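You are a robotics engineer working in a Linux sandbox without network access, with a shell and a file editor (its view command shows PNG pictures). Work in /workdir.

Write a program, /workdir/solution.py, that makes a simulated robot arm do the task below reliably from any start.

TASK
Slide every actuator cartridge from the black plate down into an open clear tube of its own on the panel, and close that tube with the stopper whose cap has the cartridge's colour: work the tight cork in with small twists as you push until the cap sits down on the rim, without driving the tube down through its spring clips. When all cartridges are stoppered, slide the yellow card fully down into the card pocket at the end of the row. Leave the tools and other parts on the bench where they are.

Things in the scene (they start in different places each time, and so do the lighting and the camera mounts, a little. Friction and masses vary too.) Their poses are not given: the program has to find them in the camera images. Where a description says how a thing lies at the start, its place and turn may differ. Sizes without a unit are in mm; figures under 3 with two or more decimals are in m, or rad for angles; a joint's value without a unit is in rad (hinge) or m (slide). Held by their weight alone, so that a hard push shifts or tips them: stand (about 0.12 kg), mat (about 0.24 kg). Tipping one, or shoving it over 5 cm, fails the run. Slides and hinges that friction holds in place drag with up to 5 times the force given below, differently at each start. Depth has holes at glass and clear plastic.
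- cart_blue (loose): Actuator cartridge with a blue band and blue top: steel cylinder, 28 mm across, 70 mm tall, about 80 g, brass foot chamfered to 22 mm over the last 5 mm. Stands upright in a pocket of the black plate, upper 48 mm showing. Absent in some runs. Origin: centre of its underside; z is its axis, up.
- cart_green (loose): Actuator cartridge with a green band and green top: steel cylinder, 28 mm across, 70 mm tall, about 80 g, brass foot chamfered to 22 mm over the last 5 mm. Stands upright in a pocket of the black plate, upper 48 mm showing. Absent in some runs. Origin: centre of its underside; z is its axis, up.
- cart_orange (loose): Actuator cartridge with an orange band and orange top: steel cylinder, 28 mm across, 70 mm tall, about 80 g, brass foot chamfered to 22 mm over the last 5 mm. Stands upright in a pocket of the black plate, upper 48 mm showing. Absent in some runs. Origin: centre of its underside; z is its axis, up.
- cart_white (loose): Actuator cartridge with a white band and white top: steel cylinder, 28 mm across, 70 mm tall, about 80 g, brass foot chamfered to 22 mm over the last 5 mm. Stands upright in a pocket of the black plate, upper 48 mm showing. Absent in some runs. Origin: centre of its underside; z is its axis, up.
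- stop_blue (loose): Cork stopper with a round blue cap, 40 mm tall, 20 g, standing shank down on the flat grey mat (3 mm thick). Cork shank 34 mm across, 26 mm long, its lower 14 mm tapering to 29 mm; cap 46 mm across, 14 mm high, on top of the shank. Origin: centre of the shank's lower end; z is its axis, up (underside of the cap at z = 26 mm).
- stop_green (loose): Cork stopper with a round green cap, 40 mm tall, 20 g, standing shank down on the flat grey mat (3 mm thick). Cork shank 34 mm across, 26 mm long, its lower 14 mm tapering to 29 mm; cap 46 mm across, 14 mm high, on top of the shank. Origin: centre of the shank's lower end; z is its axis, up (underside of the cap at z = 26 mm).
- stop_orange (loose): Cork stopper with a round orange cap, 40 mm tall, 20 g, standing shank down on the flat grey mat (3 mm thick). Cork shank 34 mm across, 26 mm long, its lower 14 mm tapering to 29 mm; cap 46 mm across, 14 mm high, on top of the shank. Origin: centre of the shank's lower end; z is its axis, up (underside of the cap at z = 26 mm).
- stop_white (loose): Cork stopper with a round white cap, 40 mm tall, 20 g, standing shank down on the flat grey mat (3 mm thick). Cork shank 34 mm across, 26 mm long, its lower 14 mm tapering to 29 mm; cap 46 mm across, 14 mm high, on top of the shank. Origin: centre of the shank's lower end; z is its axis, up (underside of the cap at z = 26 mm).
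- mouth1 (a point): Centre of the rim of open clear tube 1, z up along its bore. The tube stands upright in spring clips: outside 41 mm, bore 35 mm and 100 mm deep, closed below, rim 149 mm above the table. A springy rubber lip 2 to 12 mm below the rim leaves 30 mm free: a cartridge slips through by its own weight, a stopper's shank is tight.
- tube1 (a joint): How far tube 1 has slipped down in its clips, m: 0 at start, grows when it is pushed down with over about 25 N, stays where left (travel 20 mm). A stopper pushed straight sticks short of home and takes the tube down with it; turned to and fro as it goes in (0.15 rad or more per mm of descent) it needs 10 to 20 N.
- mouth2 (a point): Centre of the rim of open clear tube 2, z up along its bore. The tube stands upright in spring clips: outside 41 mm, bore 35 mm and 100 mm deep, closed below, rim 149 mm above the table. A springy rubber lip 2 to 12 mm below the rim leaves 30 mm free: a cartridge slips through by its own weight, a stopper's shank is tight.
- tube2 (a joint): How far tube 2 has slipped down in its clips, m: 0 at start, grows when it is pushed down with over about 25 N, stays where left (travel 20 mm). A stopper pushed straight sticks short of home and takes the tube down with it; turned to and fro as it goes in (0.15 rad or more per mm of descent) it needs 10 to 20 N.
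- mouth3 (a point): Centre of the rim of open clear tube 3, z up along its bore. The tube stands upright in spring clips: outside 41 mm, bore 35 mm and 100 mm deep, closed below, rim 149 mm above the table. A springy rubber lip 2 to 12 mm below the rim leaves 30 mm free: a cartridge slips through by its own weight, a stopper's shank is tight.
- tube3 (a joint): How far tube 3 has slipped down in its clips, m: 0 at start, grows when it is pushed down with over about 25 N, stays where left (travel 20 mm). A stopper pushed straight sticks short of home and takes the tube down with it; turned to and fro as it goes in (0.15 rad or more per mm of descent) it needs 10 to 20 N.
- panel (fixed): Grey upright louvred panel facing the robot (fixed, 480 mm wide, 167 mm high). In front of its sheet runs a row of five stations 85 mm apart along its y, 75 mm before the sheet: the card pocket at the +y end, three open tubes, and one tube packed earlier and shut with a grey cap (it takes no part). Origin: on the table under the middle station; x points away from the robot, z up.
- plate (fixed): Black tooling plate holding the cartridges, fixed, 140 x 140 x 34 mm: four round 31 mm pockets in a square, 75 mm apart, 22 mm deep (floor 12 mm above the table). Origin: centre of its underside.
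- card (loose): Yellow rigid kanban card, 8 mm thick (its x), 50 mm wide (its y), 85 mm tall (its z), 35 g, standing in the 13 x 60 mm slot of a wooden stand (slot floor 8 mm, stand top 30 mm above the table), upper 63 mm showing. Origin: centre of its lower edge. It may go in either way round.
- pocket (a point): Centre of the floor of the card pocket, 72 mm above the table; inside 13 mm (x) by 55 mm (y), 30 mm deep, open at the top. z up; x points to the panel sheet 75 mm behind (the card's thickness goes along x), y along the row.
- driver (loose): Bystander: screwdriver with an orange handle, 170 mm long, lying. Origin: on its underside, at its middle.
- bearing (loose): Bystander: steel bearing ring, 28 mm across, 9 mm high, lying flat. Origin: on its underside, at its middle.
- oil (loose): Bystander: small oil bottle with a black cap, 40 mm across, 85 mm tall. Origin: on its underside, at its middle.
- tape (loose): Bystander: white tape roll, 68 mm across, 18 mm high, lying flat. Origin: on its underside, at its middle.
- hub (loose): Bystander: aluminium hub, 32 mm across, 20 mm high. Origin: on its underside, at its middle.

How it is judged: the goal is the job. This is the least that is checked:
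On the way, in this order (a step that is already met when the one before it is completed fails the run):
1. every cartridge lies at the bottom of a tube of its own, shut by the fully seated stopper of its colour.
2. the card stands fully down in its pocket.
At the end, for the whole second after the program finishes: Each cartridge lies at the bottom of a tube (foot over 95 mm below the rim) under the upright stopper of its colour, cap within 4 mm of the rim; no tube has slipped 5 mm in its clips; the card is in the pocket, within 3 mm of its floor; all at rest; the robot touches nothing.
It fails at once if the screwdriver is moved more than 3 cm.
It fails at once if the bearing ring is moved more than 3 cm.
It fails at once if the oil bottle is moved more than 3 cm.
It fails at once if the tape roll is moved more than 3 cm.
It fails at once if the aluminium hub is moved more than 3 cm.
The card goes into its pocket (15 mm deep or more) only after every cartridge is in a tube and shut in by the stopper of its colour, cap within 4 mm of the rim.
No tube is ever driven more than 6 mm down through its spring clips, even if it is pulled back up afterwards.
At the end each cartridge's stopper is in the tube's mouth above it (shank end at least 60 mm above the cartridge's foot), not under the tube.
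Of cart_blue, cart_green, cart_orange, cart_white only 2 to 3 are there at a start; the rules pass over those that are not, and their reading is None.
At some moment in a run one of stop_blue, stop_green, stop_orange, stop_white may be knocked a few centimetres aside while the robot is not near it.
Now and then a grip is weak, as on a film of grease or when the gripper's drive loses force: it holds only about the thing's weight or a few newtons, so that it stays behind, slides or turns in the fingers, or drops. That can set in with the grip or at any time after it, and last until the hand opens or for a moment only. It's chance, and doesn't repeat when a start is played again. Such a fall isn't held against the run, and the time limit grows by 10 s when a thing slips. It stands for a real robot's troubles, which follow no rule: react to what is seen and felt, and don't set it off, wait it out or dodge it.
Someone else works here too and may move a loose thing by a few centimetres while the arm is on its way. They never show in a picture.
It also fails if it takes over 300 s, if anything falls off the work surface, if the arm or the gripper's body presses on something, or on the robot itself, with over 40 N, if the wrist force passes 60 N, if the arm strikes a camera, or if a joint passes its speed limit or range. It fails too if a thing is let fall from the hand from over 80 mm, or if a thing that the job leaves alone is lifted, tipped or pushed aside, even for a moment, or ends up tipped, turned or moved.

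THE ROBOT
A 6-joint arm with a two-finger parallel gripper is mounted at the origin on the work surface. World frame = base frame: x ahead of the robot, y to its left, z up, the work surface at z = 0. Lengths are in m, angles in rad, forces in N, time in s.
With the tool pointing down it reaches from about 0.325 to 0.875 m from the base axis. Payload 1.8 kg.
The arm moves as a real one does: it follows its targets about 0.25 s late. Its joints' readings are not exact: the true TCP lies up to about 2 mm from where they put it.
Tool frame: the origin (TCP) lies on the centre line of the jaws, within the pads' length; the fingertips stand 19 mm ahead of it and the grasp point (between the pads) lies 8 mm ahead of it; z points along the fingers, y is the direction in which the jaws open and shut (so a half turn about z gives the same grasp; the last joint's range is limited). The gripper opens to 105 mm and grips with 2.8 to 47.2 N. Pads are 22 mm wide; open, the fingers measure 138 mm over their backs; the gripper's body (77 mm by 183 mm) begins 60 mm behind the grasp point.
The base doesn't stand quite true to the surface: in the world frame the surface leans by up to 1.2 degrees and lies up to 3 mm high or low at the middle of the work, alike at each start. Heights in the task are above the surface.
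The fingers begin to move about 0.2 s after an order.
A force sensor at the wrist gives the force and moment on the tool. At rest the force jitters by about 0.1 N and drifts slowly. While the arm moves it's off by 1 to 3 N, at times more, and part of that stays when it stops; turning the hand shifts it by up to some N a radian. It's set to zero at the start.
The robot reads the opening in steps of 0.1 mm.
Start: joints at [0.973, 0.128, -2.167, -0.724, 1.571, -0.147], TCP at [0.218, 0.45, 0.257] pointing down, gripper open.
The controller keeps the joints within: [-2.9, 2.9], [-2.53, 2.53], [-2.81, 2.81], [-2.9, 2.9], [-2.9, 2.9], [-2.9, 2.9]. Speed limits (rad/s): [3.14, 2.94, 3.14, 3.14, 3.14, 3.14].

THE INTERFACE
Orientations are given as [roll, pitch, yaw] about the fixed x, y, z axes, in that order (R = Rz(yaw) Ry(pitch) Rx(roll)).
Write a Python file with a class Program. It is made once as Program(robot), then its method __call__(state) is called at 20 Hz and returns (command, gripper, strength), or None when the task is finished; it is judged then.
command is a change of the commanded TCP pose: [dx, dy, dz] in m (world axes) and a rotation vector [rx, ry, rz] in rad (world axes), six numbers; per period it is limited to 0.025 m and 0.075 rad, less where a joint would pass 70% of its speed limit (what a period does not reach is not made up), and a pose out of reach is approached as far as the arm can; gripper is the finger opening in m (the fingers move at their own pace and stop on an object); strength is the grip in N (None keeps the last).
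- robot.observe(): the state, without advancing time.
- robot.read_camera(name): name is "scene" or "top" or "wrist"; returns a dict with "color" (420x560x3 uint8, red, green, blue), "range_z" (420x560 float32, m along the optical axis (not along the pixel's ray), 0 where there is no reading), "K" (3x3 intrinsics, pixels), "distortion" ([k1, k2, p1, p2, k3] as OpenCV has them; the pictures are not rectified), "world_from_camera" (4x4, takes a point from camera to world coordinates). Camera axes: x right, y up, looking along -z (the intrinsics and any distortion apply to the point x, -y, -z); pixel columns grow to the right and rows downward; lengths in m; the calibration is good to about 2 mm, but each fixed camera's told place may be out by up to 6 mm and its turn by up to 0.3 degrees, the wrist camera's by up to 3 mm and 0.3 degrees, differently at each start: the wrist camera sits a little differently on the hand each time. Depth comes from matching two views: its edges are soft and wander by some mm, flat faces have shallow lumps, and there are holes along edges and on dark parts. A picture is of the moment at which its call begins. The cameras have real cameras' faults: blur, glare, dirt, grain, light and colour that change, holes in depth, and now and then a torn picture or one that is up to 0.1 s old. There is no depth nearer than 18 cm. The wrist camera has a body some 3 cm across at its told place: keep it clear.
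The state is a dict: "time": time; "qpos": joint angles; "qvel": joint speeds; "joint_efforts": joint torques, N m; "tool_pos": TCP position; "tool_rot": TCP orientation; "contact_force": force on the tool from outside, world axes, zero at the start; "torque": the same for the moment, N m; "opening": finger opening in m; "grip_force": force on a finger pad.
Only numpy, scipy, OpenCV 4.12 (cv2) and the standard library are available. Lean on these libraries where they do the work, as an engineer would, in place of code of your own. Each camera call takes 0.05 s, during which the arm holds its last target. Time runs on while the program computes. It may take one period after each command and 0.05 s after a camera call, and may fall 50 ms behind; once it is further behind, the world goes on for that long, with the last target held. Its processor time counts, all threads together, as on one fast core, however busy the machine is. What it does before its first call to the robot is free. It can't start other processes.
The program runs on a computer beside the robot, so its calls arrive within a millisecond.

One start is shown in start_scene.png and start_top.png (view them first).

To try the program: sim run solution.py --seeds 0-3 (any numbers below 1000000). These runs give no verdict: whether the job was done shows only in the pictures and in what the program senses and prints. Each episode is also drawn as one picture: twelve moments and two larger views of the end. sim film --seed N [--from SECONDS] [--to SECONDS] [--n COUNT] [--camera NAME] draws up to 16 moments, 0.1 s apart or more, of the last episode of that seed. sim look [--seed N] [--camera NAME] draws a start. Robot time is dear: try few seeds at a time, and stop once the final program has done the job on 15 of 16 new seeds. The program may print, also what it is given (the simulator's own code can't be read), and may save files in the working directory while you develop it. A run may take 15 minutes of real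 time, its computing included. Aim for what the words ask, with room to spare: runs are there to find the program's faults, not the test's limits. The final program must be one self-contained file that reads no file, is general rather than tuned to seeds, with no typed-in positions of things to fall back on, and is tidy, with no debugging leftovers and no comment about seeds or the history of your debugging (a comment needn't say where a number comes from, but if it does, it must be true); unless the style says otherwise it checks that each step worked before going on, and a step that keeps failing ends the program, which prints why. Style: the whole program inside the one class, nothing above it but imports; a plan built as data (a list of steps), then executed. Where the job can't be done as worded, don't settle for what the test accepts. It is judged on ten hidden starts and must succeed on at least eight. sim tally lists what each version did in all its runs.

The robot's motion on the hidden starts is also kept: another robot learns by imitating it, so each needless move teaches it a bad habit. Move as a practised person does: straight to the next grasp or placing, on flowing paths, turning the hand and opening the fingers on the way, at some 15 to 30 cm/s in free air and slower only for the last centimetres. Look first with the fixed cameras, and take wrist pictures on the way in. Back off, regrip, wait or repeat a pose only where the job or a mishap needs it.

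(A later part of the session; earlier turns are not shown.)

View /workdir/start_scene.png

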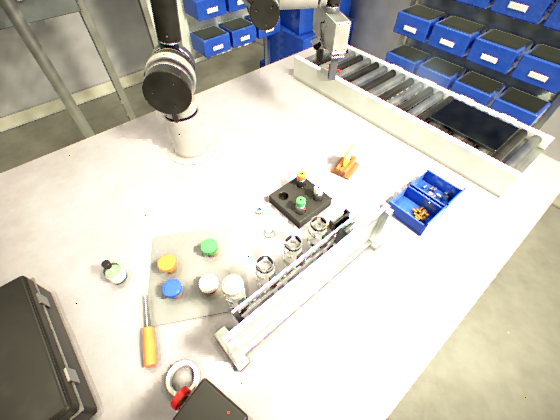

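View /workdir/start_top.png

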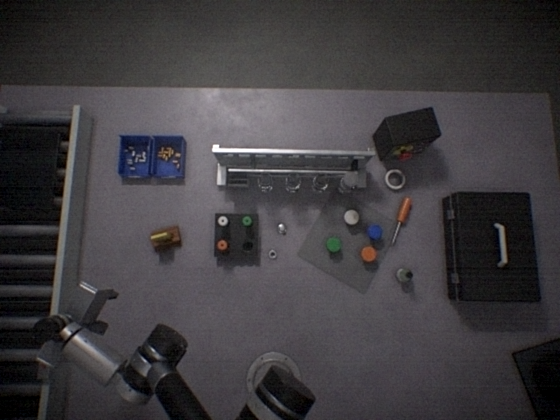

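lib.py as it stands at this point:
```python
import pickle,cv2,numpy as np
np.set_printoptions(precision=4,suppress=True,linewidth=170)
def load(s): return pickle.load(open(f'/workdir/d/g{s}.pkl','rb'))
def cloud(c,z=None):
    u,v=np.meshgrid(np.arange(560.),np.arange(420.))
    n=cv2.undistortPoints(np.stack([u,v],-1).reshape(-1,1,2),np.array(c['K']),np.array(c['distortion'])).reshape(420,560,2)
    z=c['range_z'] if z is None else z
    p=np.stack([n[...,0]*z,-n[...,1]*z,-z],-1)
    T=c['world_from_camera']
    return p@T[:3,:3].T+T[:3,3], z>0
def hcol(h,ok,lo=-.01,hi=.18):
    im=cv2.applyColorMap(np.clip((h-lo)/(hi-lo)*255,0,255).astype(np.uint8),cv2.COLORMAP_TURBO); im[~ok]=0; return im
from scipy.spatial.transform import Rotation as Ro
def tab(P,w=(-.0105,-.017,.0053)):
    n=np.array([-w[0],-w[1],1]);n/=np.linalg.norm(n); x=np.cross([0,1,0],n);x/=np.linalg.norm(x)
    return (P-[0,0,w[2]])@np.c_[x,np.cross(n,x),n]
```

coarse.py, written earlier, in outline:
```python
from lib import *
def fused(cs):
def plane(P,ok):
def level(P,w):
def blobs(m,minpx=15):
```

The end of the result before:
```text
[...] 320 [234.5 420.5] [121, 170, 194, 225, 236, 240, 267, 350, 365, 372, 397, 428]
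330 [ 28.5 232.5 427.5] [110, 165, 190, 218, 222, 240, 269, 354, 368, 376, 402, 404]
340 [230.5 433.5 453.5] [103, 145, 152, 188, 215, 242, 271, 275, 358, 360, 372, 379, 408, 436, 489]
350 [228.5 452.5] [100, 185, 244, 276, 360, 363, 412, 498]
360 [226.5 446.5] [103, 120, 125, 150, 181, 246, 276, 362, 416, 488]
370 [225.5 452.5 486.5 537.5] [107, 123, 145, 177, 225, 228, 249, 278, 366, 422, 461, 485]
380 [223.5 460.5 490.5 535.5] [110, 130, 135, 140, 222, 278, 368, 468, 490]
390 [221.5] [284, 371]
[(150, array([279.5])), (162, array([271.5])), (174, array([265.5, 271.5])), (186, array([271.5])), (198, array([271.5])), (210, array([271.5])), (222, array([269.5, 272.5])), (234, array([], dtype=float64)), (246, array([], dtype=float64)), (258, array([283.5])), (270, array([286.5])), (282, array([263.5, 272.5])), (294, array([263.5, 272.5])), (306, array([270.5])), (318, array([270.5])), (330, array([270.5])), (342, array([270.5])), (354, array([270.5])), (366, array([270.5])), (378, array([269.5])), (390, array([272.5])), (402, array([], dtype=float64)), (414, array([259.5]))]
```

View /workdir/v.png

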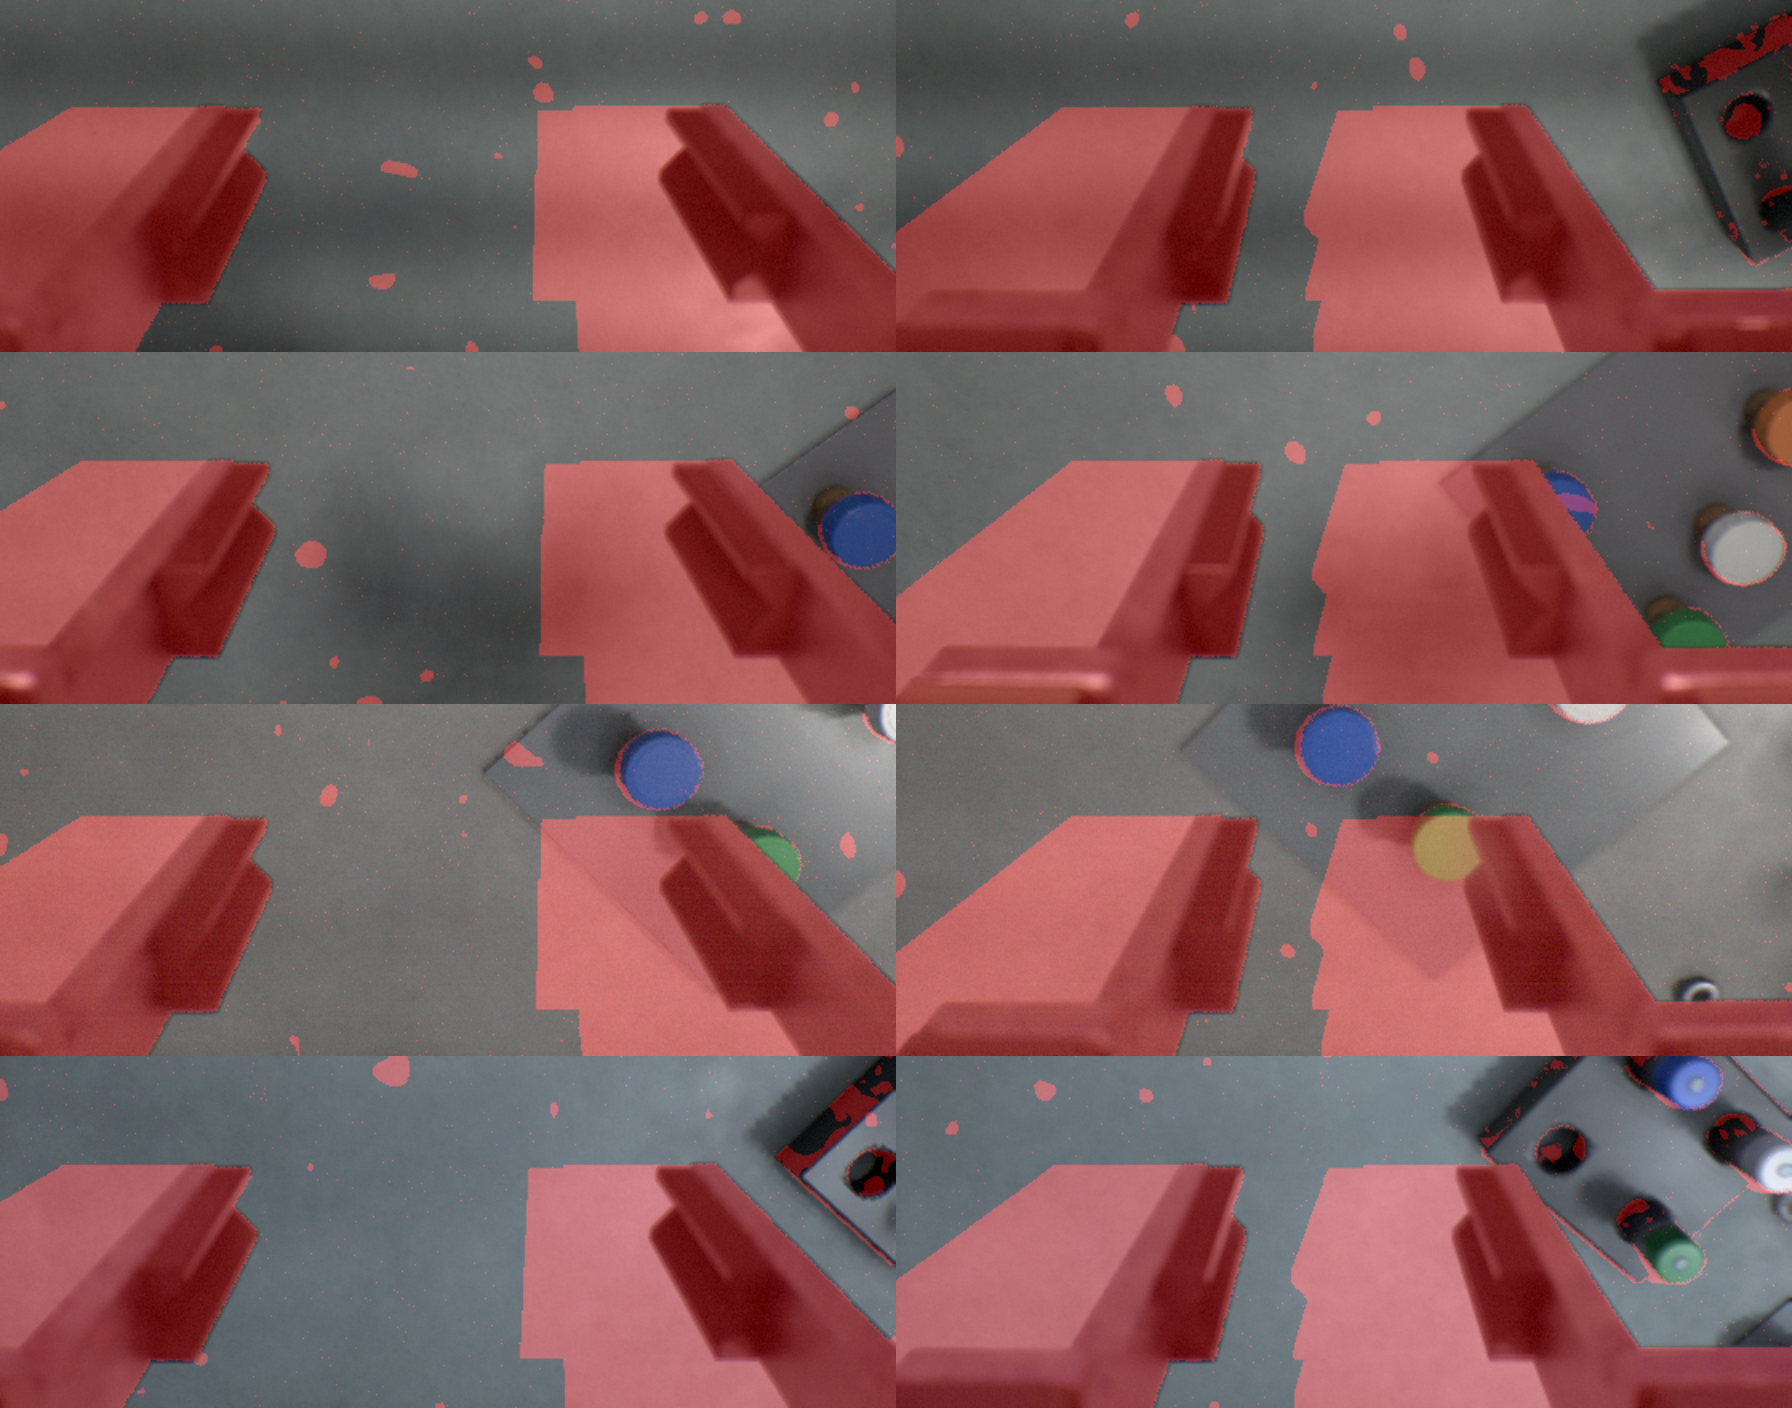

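```bash
cd /workdir; cat > cal.py <<'E'
from lib import *
from scipy.optimize import least_squares
def feats(st,c):
    T=np.eye(4); T[:3,:3]=Ro.from_euler('xyz',st['tool_rot']).as_matrix(); T[:3,3]=st['tool_pos']
    H=np.linalg.inv(T)@c['world_from_camera']
    blind=cv2.medianBlur((c['range_z']==0).astype(np.uint8),3)
    n,l,s,_=cv2.connectedComponentsWithStats(cv2.morphologyEx(blind,cv2.MORPH_OPEN,np.ones((3,3))))
    m=np.isin(l,[i for i in range(1,n) if s[i,4]>5000])
    tip=np.nonzero(m[240:].sum(1)>80)[0][0]+240
    def edge(rows,which):
        o=[]
        for v in rows:
            e=np.nonzero(np.diff(m[v].astype(int))<0)[0]+.5
            if len(e)==2: o.append((e[which],v))
        return np.array(o)
    E=[edge(range(tip+5,tip+25),0),edge(range(tip+52,tip+105),0),edge(range(tip+6,tip+75),1)]
    u=int(E[2][0,0]); cols=range(u-55,u-12)
    E.append(np.array([(x,np.argmax(m[250:,x])+249.5) for x in cols]))
    u=int(E[1][-1,0]); E.append(np.array([(x,np.argmin(m[370:,x])+369.5) for x in range(u-25,u-12)]))
    out=[]
    for e in E:
        n=cv2.undistortPoints(e.reshape(-1,1,2).astype(float),c['K'],np.array(c['distortion'])).reshape(-1,2)
        out.append(np.c_[n[:,0],-n[:,1],-np.ones(len(n))]@H[:3,:3].T)
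    return H[:3,3],out,st['opening']
def res(p,G,F):
    o,E,op=F; o=o+p[:3]; R=Ro.from_rotvec(p[3:]); a,t,zb,xf,xn,dy=G
    lines=[((xn,-op/2+dy,0),(0,0,1)),((xf,-op/2+dy,0),(0,0,1)),((a,op/2+t,0),(0,0,1)),((a,0,.019),(0,1,0)),((xf,0,zb),(0,1,0))]
    r=[]
    for (q,d),e in zip(lines,E):
        n=np.cross(np.array(q)-o,d); n/=np.linalg.norm(n); r.append(R.apply(e)@n*405/np.sqrt(len(e))*3)
    return np.concatenate(r)
if __name__=='__main__':
    S=[[feats(*load(s)['w0'][0]),feats(*load(s)['w1'][2])] for s in range(12,28)]
    def f(x):
        G=x[:6]; r=[(G[3:6]-[-.011,.011,0])/.0005]
        for i,Fs in enumerate(S):
            p=x[6+6*i:12+6*i]; r+=[res(p,G,F) for F in Fs]+[p/([.0015]*3+[.0025]*3)*.5]
        return np.concatenate(r)
    o=least_squares(f,np.r_[.011,.016,-.02,-.011,.011,0,np.zeros(96)],x_scale=.001,loss='soft_l1',f_scale=.5)
    print(o.x[:6]*1000); p=o.x[6:].reshape(-1,6); print((p*1000).round(1)); print(p.mean(0)*1000,p.std(0)*1000,o.fun.std())
E
python3 cal.py
python3 - <<'E'
from coarse import *
for s in range(28):
    g=load(s); P,ok=fused(g['top']); w=plane(P,ok); P=level(P,w)
    c,a,L,W=panel(P,ok); R=np.array([[np.cos(a),-np.sin(a)],[np.sin(a),np.cos(a)]])
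    Q=P.copy(); Q[...,:2]=(P[...,:2]-c)@R+[.079,0]
    h=P[...,2]; reg=ok&(P[...,0]>.2)&(P[...,0]<.8)&(abs(P[...,1])<.5)&~((Q[...,0]>-.035)&(abs(Q[...,1])<.26))
    st=[];ca=[];cd=[]
    for b in blobs(reg&(h>.028)&(h<.06),25):
        r=cv2.minAreaRect((P[b][:,:2]*1000).astype(np.float32))[1]
        if 36<min(r) and max(r)<52: st.append(Q[b].mean(0))
    for b in blobs(reg&(h>.06)&(h<.11),25):
        r=cv2.minAreaRect((P[b][:,:2]*1000).astype(np.float32))[1]
        if b.sum()>50 and 20<min(r) and max(r)<35: ca.append(Q[b].mean(0))
        if 45<max(r)<65 and min(r)<20: cd.append((Q[b].mean(0)[:2],P[b].mean(0)[:2]))
    st=np.array(st); D=np.linalg.norm(st[:,None]-st,axis=2)+np.eye(len(st))
    print(s,c,len(st),len(ca),'near row %.3f %.3f'%(st[:,0].max(),max(q[0] for q in ca)),'sep %.3f'%D.min(),cd)
E
```

```text
0 [ 0.7686 -0.0071] 4 3 near row -0.180 -0.172 sep 0.081 [(array([-0.2231,  0.3308]), array([0.4935, 0.3465]))]
1 [ 0.7476 -0.0246] 4 3 near row -0.134 -0.124 sep 0.087 [(array([-0.1249,  0.4999]), array([0.5064, 0.4585]))]
2 [ 0.7728 -0.0199] 4 3 near row -0.135 -0.137 sep 0.128 [(array([-0.1313,  0.2918]), array([0.5818, 0.2849]))]
3 [0.7455 0.0209] 3 3 near row -0.101 -0.085 sep 0.116 [(array([-0.1433,  0.2829]), array([0.5187, 0.3002]))]
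4 [0.6916 0.0149] 4 3 near row -0.076 -0.203 sep 0.094 [(array([-0.0906,  0.2429]), array([0.5396, 0.2691]))]
5 [0.6938 0.0076] 4 3 near row -0.142 -0.104 sep 0.082 [(array([-0.2459,  0.2875]), array([0.3805, 0.3077]))]
6 [ 0.7601 -0.0093] 4 2 near row -0.078 -0.236 sep 0.094 [(array([-0.2139,  0.3373]), array([0.4731, 0.333 ]))]
7 [ 0.7625 -0.0066] 4 2 near row -0.142 -0.105 sep 0.104 [(array([-0.2043,  0.4059]), array([0.5087, 0.4184]))]
8 [ 0.7342 -0.0316] 4 3 near row -0.158 -0.052 sep 0.078 [(array([-0.2529,  0.3162]), array([0.3889, 0.2699]))]
9 [0.6891 0.012 ] 4 3 near row -0.107 -0.072 sep 0.078 [(array([-0.1215,  0.3436]), array([0.4746, 0.347 ]))]
10 [0.7071 0.0153] 4 3 near row -0.125 -0.134 sep 0.105 [(array([-0.2534,  0.4392]), array([0.4009, 0.4732]))]
11 [ 0.6387 -0.0666] 4 2 near row -0.069 -0.158 sep 0.075 [(array([-0.2112,  0.4024]), array([0.3788, 0.356 ]))]
12 [ 0.7585 -0.0197] 4 2 near row -0.115 -0.105 sep 0.080 [(array([-0.1632,  0.3954]), array([0.538 , 0.3881]))]
13 [ 0.7281 -0.05  ] 4 3 near row -0.110 -0.115 sep 0.078 [(array([-0.1887,  0.4376]), array([0.4754, 0.3965]))]
14 [ 0.7052 -0.0442] 4 2 near row -0.159 -0.187 sep 0.092 [(array([-0.0605,  0.5049]), array([0.5366, 0.4518]))]
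15 [ 0.7491 -0.0174] 4 3 near row -0.080 -0.176 sep 0.083 [(array([-0.2108,  0.4164]), array([0.4917, 0.4198]))]
16 [ 0.726  -0.0368] 4 3 near row -0.166 -0.084 sep 0.105 []
17 [ 0.735  -0.0072] 4 2 near row -0.129 -0.143 sep 0.088 [(array([-0.1446,  0.47  ]), array([0.5209, 0.4672]))]
18 [ 0.7585 -0.0235] 4 3 near row -0.079 -0.187 sep 0.074 [(array([-0.1927,  0.3121]), array([0.5087, 0.3064]))]
19 [0.7609 0.0346] 3 2 near row -0.066 -0.179 sep 0.111 [(array([-0.2638,  0.3489]), array([0.4434, 0.4066]))]
20 [ 0.7099 -0.0569] 4 2 near row -0.142 -0.128 sep 0.078 []
21 [ 0.7742 -0.0208] 4 2 near row -0.192 -0.181 sep 0.099 [(array([-0.3297,  0.4465]), array([0.3964, 0.4521]))]
22 [ 0.7386 -0.0367] 4 3 near row -0.082 -0.143 sep 0.087 [(array([-0.1315,  0.4895]), array([0.5173, 0.448 ]))]
23 [ 0.7484 -0.0373] 4 3 near row -0.099 -0.098 sep 0.083 [(array([-0.2575,  0.4133]), array([0.4404, 0.3976]))]
24 [0.7439 0.003 ] 4 2 near row -0.054 -0.216 sep 0.077 [(array([-0.2842,  0.3949]), array([0.3811, 0.3983]))]
25 [0.7156 0.0262] 4 2 near row -0.084 -0.152 sep 0.086 [(array([-0.217 ,  0.3444]), array([0.4263, 0.3762]))]
26 [0.7429 0.0131] 4 3 near row -0.088 -0.222 sep 0.076 []
27 [0.7712 0.0014] 4 2 near row -0.125 -0.187 sep 0.080 [(array([-0.1463,  0.3909]), array([0.5573, 0.3987]))]
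Traceback (most recent call last):
  File "/workdir/cal.py", line 33, in <module>
    S=[[feats(*load(s)['w0'][0]),feats(*load(s)['w1'][2])] for s in range(12,28)]
                                 ~~~~~^^^^^^^^^^^^^^^^^^^
  File "/workdir/cal.py", line 22, in feats
    n=cv2.undistortPoints(e.reshape(-1,1,2).astype(float),c['K'],np.array(c['distortion'])).reshape(-1,2)
      ~~~~~~~~~~~~~~~~~~~^^^^^^^^^^^^^^^^^^^^^^^^^^^^^^^^^^^^^^^^^^^^^^^^^^^^^^^^^^^^^^^^^^
cv2.error: OpenCV(4.12.0) /io/opencv/modules/calib3d/src/undistort.dispatch.cpp:347: error: (-215:Assertion failed) CV_IS_MAT(_src) && CV_IS_MAT(_dst) && (_src->rows == 1 || _src->cols == 1) && (_dst->rows == 1 || _dst->cols == 1) && _src->cols + _src->rows - 1 == _dst->rows + _dst->cols - 1 && (CV_MAT_TYPE(_src->type) == CV_32FC2 || CV_MAT_TYPE(_src->type) == CV_64FC2) && (CV_MAT_TYPE(_dst->type) == CV_32FC2 || CV_MAT_TYPE(_dst->type) == CV_64FC2) in function 'cvUndistortPointsInternal'
```

```bash
cd /workdir; python3 - <<'E'
s=open('cal.py').read()
s=s.replace("if len(e)==2: o.append((e[which],v))","e=e[(e>60)&(e<290)] if which==0 else e[e>350]\n            if len(e): o.append((e[0],v))")
s=s.replace("np.nonzero(m[240:].sum(1)>80)","np.nonzero(m[240:,:].sum(1)>150)")
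s=s.replace("    S=[[feats(*load(s)['w0'][0]),feats(*load(s)['w1'][2])] for s in range(12,28)]","""    S=[]
    for s in range(12,28):
        S.append([feats(*load(s)['w0'][0])])
        try: S[-1].append(feats(*load(s)['w1'][2]))
        except Exception as e: print(s,'w1 failed')""")
open('cal.py','w').write(s)
E
python3 cal.py
```

```text
[ 11.5938  16.2957 -27.7899  -9.7473   8.3789   0.9238]
[[ -0.9  -1.    0.5  -7.4  12.   -1.6]
 [ -0.5  -2.   -0.7  -2.7  17.3  -0.5]
 [  0.7  -2.2  -1.1  -9.4  17.4  -1.9]
 [ -1.7   1.2  -0.2  -7.5  22.3  -4.3]
 [  0.9  -0.7  -0.2  -7.1  18.8  -1.9]
 [ -1.9  -0.6   0.3  -3.9  14.   -5.4]
 [  0.8  -1.5   0.2  -4.9  20.3  -3.1]
 [  0.5  -0.1  -1.7  -7.2  15.   -5.9]
 [  0.2  -1.1   0.2  -6.1   9.9   0.8]
 [ -0.8  -0.7  -0.5  -2.9  11.4  -0.5]
 [  0.8  -1.   -2.8  -5.4  15.6   2.7]
 [ -0.1  -0.9   0.6  -2.9  19.1  -1.8]
 [ -1.9   0.8  -1.8  -9.    9.5  -0. ]
 [  2.    0.2  -0.6 -10.9   7.3  -0.3]
 [  1.4  -0.5  -1.1  -6.3  20.5  -3. ]
 [ -0.   -2.   -2.4  -2.2  12.5   2. ]]
[-0.0368 -0.7687 -0.7109 -5.983  15.1845 -1.5485] [1.1372 0.929  1.0066 2.5101 4.322  2.3392] 2.3648573856590067
```

```bash
cd /workdir; python3 - <<'E'
from cal import *
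G=[.011,.016,-.028,-.011,.011,0]
for k,j in [('w0',0),('w1',2)]:
  for s in range(12,20):
    F=feats(*load(s)[k][j]); r=res(np.zeros(6),G,F); i=0; o=[]
    for e in F[1]:
        q=r[i:i+len(e)]*np.sqrt(len(e))/3; i+=len(e); w=np.polyfit(np.linspace(-.5,.5,len(q)),q,1); o.append('%6.1f %5.1f %.1f |'%(w[1],w[0],np.std(q-np.polyval(w,np.linspace(-.5,.5,len(q))))))
    print(s,'%.4f'%F[2],*o)
E
```

```text
12 0.1054    6.3   1.5 0.6 |    1.2   0.1 0.3 |    0.4   2.7 0.4 |    2.0  -0.5 0.3 |    1.5   0.6 0.4 |
13 0.1054   11.4   1.7 0.4 |    6.6   1.3 0.3 |    2.2   3.4 1.2 |    3.9  -0.8 0.3 |    2.2  -0.3 0.5 |
14 0.1054   11.2   1.7 0.4 |    6.1   1.3 0.3 |   -2.4   2.2 0.3 |    5.9  -0.8 0.3 |    4.4  -0.6 0.3 |
15 0.1054    1.9   1.5 0.5 |   -4.1  -1.1 0.3 |   -5.8   1.4 0.4 |    3.9  -0.5 0.3 |    2.1   1.0 0.3 |
16 0.1054    9.4   1.7 0.3 |    3.6   0.6 0.3 |   -5.5   1.4 0.4 |    8.0  -0.4 0.2 |    7.1  -0.7 0.3 |
17 0.1054    4.7   0.9 0.4 |   -0.7  -0.2 0.3 |    1.0   2.8 0.4 |    0.9  -0.8 0.3 |   -1.5  -0.2 0.5 |
18 0.1054   11.5   1.7 0.4 |    5.9   0.6 0.3 |   -4.0   1.4 0.4 |    9.0  -0.2 0.2 |    7.9  -0.5 0.4 |
19 0.1054    6.2   1.0 0.3 |   -0.1   0.4 0.3 |   -6.4   0.3 0.4 |    5.0  -0.5 0.3 |    1.4  -0.2 0.5 |
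12 0.0560    4.8   0.5 0.4 |    1.8   0.3 0.4 |    0.7   3.3 0.4 |    2.0  -0.3 0.2 |    1.2   1.1 0.3 |
13 0.0560    9.7   1.3 0.4 |    6.9   0.9 0.4 |    3.0   3.5 0.3 |    4.0  -0.3 0.2 |    1.5  -0.0 0.0 |
14 0.0560    8.2   1.9 0.3 |    5.7   0.9 0.4 |   -0.8   3.3 0.4 |    6.0  -0.3 0.2 |    4.0   0.6 0.4 |
15 0.0560   -1.0   0.6 0.3 |   -4.2  -0.8 0.4 |   -6.1   2.0 0.6 |    4.1  -0.0 0.0 |    2.2   1.1 0.3 |
16 0.0560    6.0   1.4 0.4 |    2.7   0.8 0.4 |   -4.4   1.6 0.3 |    7.9  -0.7 0.3 |    6.9   0.3 0.4 |
17 0.0560    3.5   0.6 0.3 |    0.6  -0.3 0.4 |    1.1   2.9 0.3 |    1.0  -0.4 0.3 |   -0.9   1.2 0.2 |
18 0.0560    8.4   0.3 0.5 |    5.3   0.9 0.4 |   -2.2   2.6 0.4 |    8.9  -0.7 0.3 |    7.8  -0.1 0.3 |
19 0.0560    2.7   1.5 0.5 |   -0.6  -0.1 0.4 |   -5.2   1.0 1.7 |    4.0  -0.7 0.3 |    0.8  -0.7 0.3 |
```

```bash
cd /workdir; python3 - <<'E'
s=open('cal.py').read()
s=s.replace("((xf,-op/2+dy,0),(0,0,1)),((a,op","((xf,-op/2+df,0),(0,0,1)),((a,op").replace("a,t,zb,xf,xn,dy=G","a,t,zb,xf,xn,dy,df=G")
s=s.replace("((xf,0,zb),(0,1,0))]","((xf,0,zb),(0,1,0)),((xf,op/2-df,0),(0,0,1))]")
s=s.replace("    out=[]\n","""    g=cv2.GaussianBlur(c['color'].astype(float).mean(2),(0,0),1.); gx=np.gradient(g,axis=1); e=[]
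    for u,v in E[1]:
        v=int(v); L=gx[v,int(u)-4:int(u)+5]; uL=int(u)-4+np.argmax(L); u0=int(584+(v-350)*.07-u); W=-gx[v,u0-22:u0+22]; uR=u0-22+np.argmax(W); e.append((uR,v,uL-u))
    e=np.array(e); dd=np.median(e[:,2]); e[:,0]+=np.mean(e[abs(e[:,2]-dd)<2,2]); E.append(e[:,:2])
    out=[]\n""")
s=s.replace("G=x[:6]; r=[(G[3:6]-[-.011,.011,0])/.0005]","G=x[:7]; r=[(G[3:7]-[-.011,.011,-.002,0])/.001]").replace("x[6+6*i:12+6*i]","x[7+6*i:13+6*i]").replace(".011,0,np.zeros",".011,-.002,0,np.zeros").replace("o.x[:6]","o.x[:7]").replace("o.x[6:]","o.x[7:]").replace("p/([.0015]*3+[.0025]*3)*.5","p/([.0015]*3+[.0025]*3)")
open('cal.py','w').write(s)
E
python3 cal.py
```

```text
[ 10.2074  16.2169 -28.0666 -10.5872   7.2639   0.6711   0.7081]
[[ -1.   -1.    0.8  -7.    5.2   0.4]
 [ -0.2  -2.1   0.5  -0.4   4.9  -0.5]
 [  0.7  -1.9  -0.5  -6.5   9.    0.5]
 [ -2.    1.9   0.3  -3.3  15.5  -0.2]
 [  0.8  -0.2   0.6  -3.    9.7   0.6]
 [ -1.8  -0.2   1.4   0.5   3.3  -2.9]
 [  1.   -1.2   1.3  -0.8   8.5  -1.8]
 [  0.5   0.6  -1.   -2.6   6.4  -2.3]
 [  0.1  -0.9   0.8  -4.    1.8   2.6]
 [ -1.1  -0.7  -0.2  -2.5   5.5   1.8]
 [  1.   -1.2  -2.1  -4.8   5.6   2.9]
 [ -0.2  -0.8   1.1  -1.1  11.2   0.4]
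 [ -2.    0.9  -1.2  -7.1   1.1   1.5]
 [  1.8   0.1  -0.5 -11.3   1.7   1.4]
 [  1.4  -0.1  -0.   -1.7  10.   -0.8]
 [ -0.1  -2.   -1.6  -0.8   3.6   3.2]]
[-0.0609 -0.5617 -0.0244 -3.5183  6.4448  0.4411] [1.1751 1.0538 1.0189 3.0317 3.8126 1.7527] 2.192345393228337
```

```bash
cd /workdir; cat >> cal.py <<'E'
    for j in (0,1):
      for s in range(8):
        F=S[s][j]; r=res(p[s],o.x[:7],F); i=0; oo=[]
        for e in F[1]:
            q=r[i:i+len(e)]*np.sqrt(len(e))/3; i+=len(e); w=np.polyfit(np.linspace(-.5,.5,len(q)),q,1); oo.append('%5.1f %5.1f %.1f |'%(np.median(q),w[0],np.std(q-np.polyval(w,np.linspace(-.5,.5,len(q))))))
        print(s,'%.4f'%F[2],*oo)
E
python3 cal.py | tail -16
```

```text
0 0.1054  -0.0   0.7 0.6 |   0.0  -0.5 0.3 |   0.3   1.6 0.4 |   0.1  -0.4 0.3 |   0.2   0.6 0.4 |  -0.6  -0.7 0.3 |
1 0.1054  -0.1   0.7 0.4 |   0.0   0.1 0.3 |  -0.3   2.2 1.2 |   0.2  -0.8 0.3 |   0.8  -0.3 0.5 |   0.2  -0.7 0.3 |
2 0.1054  -0.1   0.6 0.4 |   0.1  -0.1 0.4 |   0.2   1.5 0.3 |   0.2  -0.6 0.3 |   0.1  -0.5 0.3 |  -0.2  -0.8 0.3 |
3 0.1054  -0.1   1.5 0.5 |   0.1   0.2 0.3 |   0.2   1.4 0.4 |   0.2  -0.5 0.3 |  -0.5   1.1 0.3 |   0.6  -0.4 0.3 |
4 0.1054  -0.0   1.0 0.4 |   0.1   0.1 0.3 |  -0.1   1.9 0.4 |   0.2  -0.3 0.2 |   0.1  -0.6 0.3 |   0.4  -0.5 0.3 |
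5 0.1054  -0.0   0.5 0.4 |   0.0   0.1 0.3 |  -0.5   2.0 0.4 |   0.2  -0.9 0.3 |  -0.7  -0.3 0.5 |   0.9  -0.6 0.4 |
6 0.1054  -0.1   0.8 0.4 |  -0.0  -0.3 0.3 |  -0.4   1.7 0.4 |   0.1  -0.3 0.2 |   0.3  -0.5 0.4 |   0.0  -0.5 0.3 |
7 0.1054   0.2   0.5 0.3 |  -0.1   0.5 0.3 |  -0.2   1.4 0.4 |   0.6  -0.5 0.3 |   0.7  -0.2 0.5 |   0.2  -0.7 0.3 |
0 0.0560   0.3  -0.1 0.4 |   0.1  -0.5 0.4 |   0.5   2.1 0.4 |  -0.1  -0.2 0.2 |   0.3   1.1 0.3 |  -0.5  -0.5 0.3 |
1 0.0560  -0.1   0.4 0.4 |  -0.3  -0.5 0.4 |  -0.7   2.0 0.3 |   0.2  -0.3 0.2 |  -0.4  -0.0 0.0 |   1.0   0.1 0.8 |
2 0.0560  -0.0   1.0 0.3 |   0.2  -0.6 0.4 |   0.1   2.2 0.4 |   0.0  -0.2 0.2 |   0.2   0.6 0.4 |  -0.2  -0.5 0.3 |
3 0.0560  -0.1   0.7 0.3 |   0.2   0.1 0.4 |  -0.0   2.4 0.6 |   0.1   0.0 0.0 |   0.3   1.1 0.3 |  -0.7  -0.1 0.3 |
4 0.0560  -0.0   0.8 0.4 |  -0.0   0.2 0.4 |  -0.3   1.8 0.3 |   0.0  -0.6 0.3 |   0.1   0.3 0.4 |  -0.2  -0.5 0.3 |
5 0.0560  -0.2   0.3 0.3 |  -0.1  -0.3 0.4 |  -0.4   2.2 0.3 |   0.3  -0.5 0.3 |  -0.2   1.2 0.2 |   0.1 -19.4 6.4 |
6 0.0560  -0.1  -0.4 0.5 |  -0.1  -0.0 0.4 |  -0.4   2.4 0.4 |   0.1  -0.8 0.3 |  -0.0  -0.1 0.3 |   1.2  -1.1 0.4 |
7 0.0560  -0.1   1.2 0.5 |  -0.0  -0.1 0.4 |   0.0   2.0 1.8 |  -0.3  -0.8 0.3 |  -0.4  -0.7 0.3 |  -0.1  -0.4 0.3 |
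```

```bash
cd /workdir; cat > cal2.py <<'E'
from cal import *
S=[feats(*load(s)['w0'][0]) for s in range(12,28)]
def r2(p,G,F,use):
    o,E,op=F; a,t,df=G; o=o+p; r=[]
    for k,(q,d),sl in [(1,((-.011,-op/2+df,0),(0,0,1)),np.s_[:]),(2,((a,op/2+t,0),(0,0,1)),np.s_[:30]),(3,((a,0,.019),(0,1,0)),np.s_[:]),(5,((-.011,op/2-df,0),(0,0,1)),np.s_[:])][:use]:
        n=np.cross(np.array(q)-o,d); n/=np.linalg.norm(n); r.append(np.median(E[k][sl]@n*405)/.4)
    return np.r_[r,p/.002]
o=least_squares(lambda x:np.concatenate([r2(x[3+3*i:6+3*i],x[:3],F,4) for i,F in enumerate(S)]),np.r_[.011,.016,0,np.zeros(48)],x_scale=.001,loss='soft_l1')
print(o.x[:3]*1000); p=o.x[3:].reshape(-1,3)
q=np.array([least_squares(r2,np.zeros(3),args=(o.x[:3],F,3),x_scale=.001).x for F in S])
print(np.c_[p,q].__mul__(1000).round(1),p.mean(0)*1000)
E
python3 cal2.py
```

```text
[ 9.0145 16.2501  0.9335]
[[-1.2 -0.2  0.4 -1.3 -0.3  0.7]
 [-0.4 -2.   0.6 -0.4 -2.   0.5]
 [ 1.  -1.1 -0.4  0.9 -1.1 -0.3]
 [-0.8  2.2  1.4 -0.7  2.3  1.2]
 [ 1.3  0.   0.9  1.4  0.1  0.8]
 [-2.1  0.   1.4 -1.9  0.2  1. ]
 [ 1.4 -0.8  1.7  1.4 -0.8  1.6]
 [ 0.5  1.2 -0.2  0.5  1.2 -0.3]
 [-0.5 -0.7 -0.2 -0.5 -0.7 -0.1]
 [-1.3 -0.7 -0.3 -1.4 -0.7 -0.2]
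 [ 0.8 -1.  -2.9  0.7 -1.1 -2.6]
 [ 0.4 -0.7  1.8  0.3 -0.7  1.9]
 [-2.7  1.6 -2.2 -2.7  1.6 -2.2]
 [ 1.1  1.4 -1.5  1.   1.3 -1.2]
 [ 1.9  0.2  0.5  2.1  0.3  0.3]
 [-0.5 -2.3 -2.1 -0.5 -2.3 -2.1]] [-0.0727 -0.1784 -0.0698]
```

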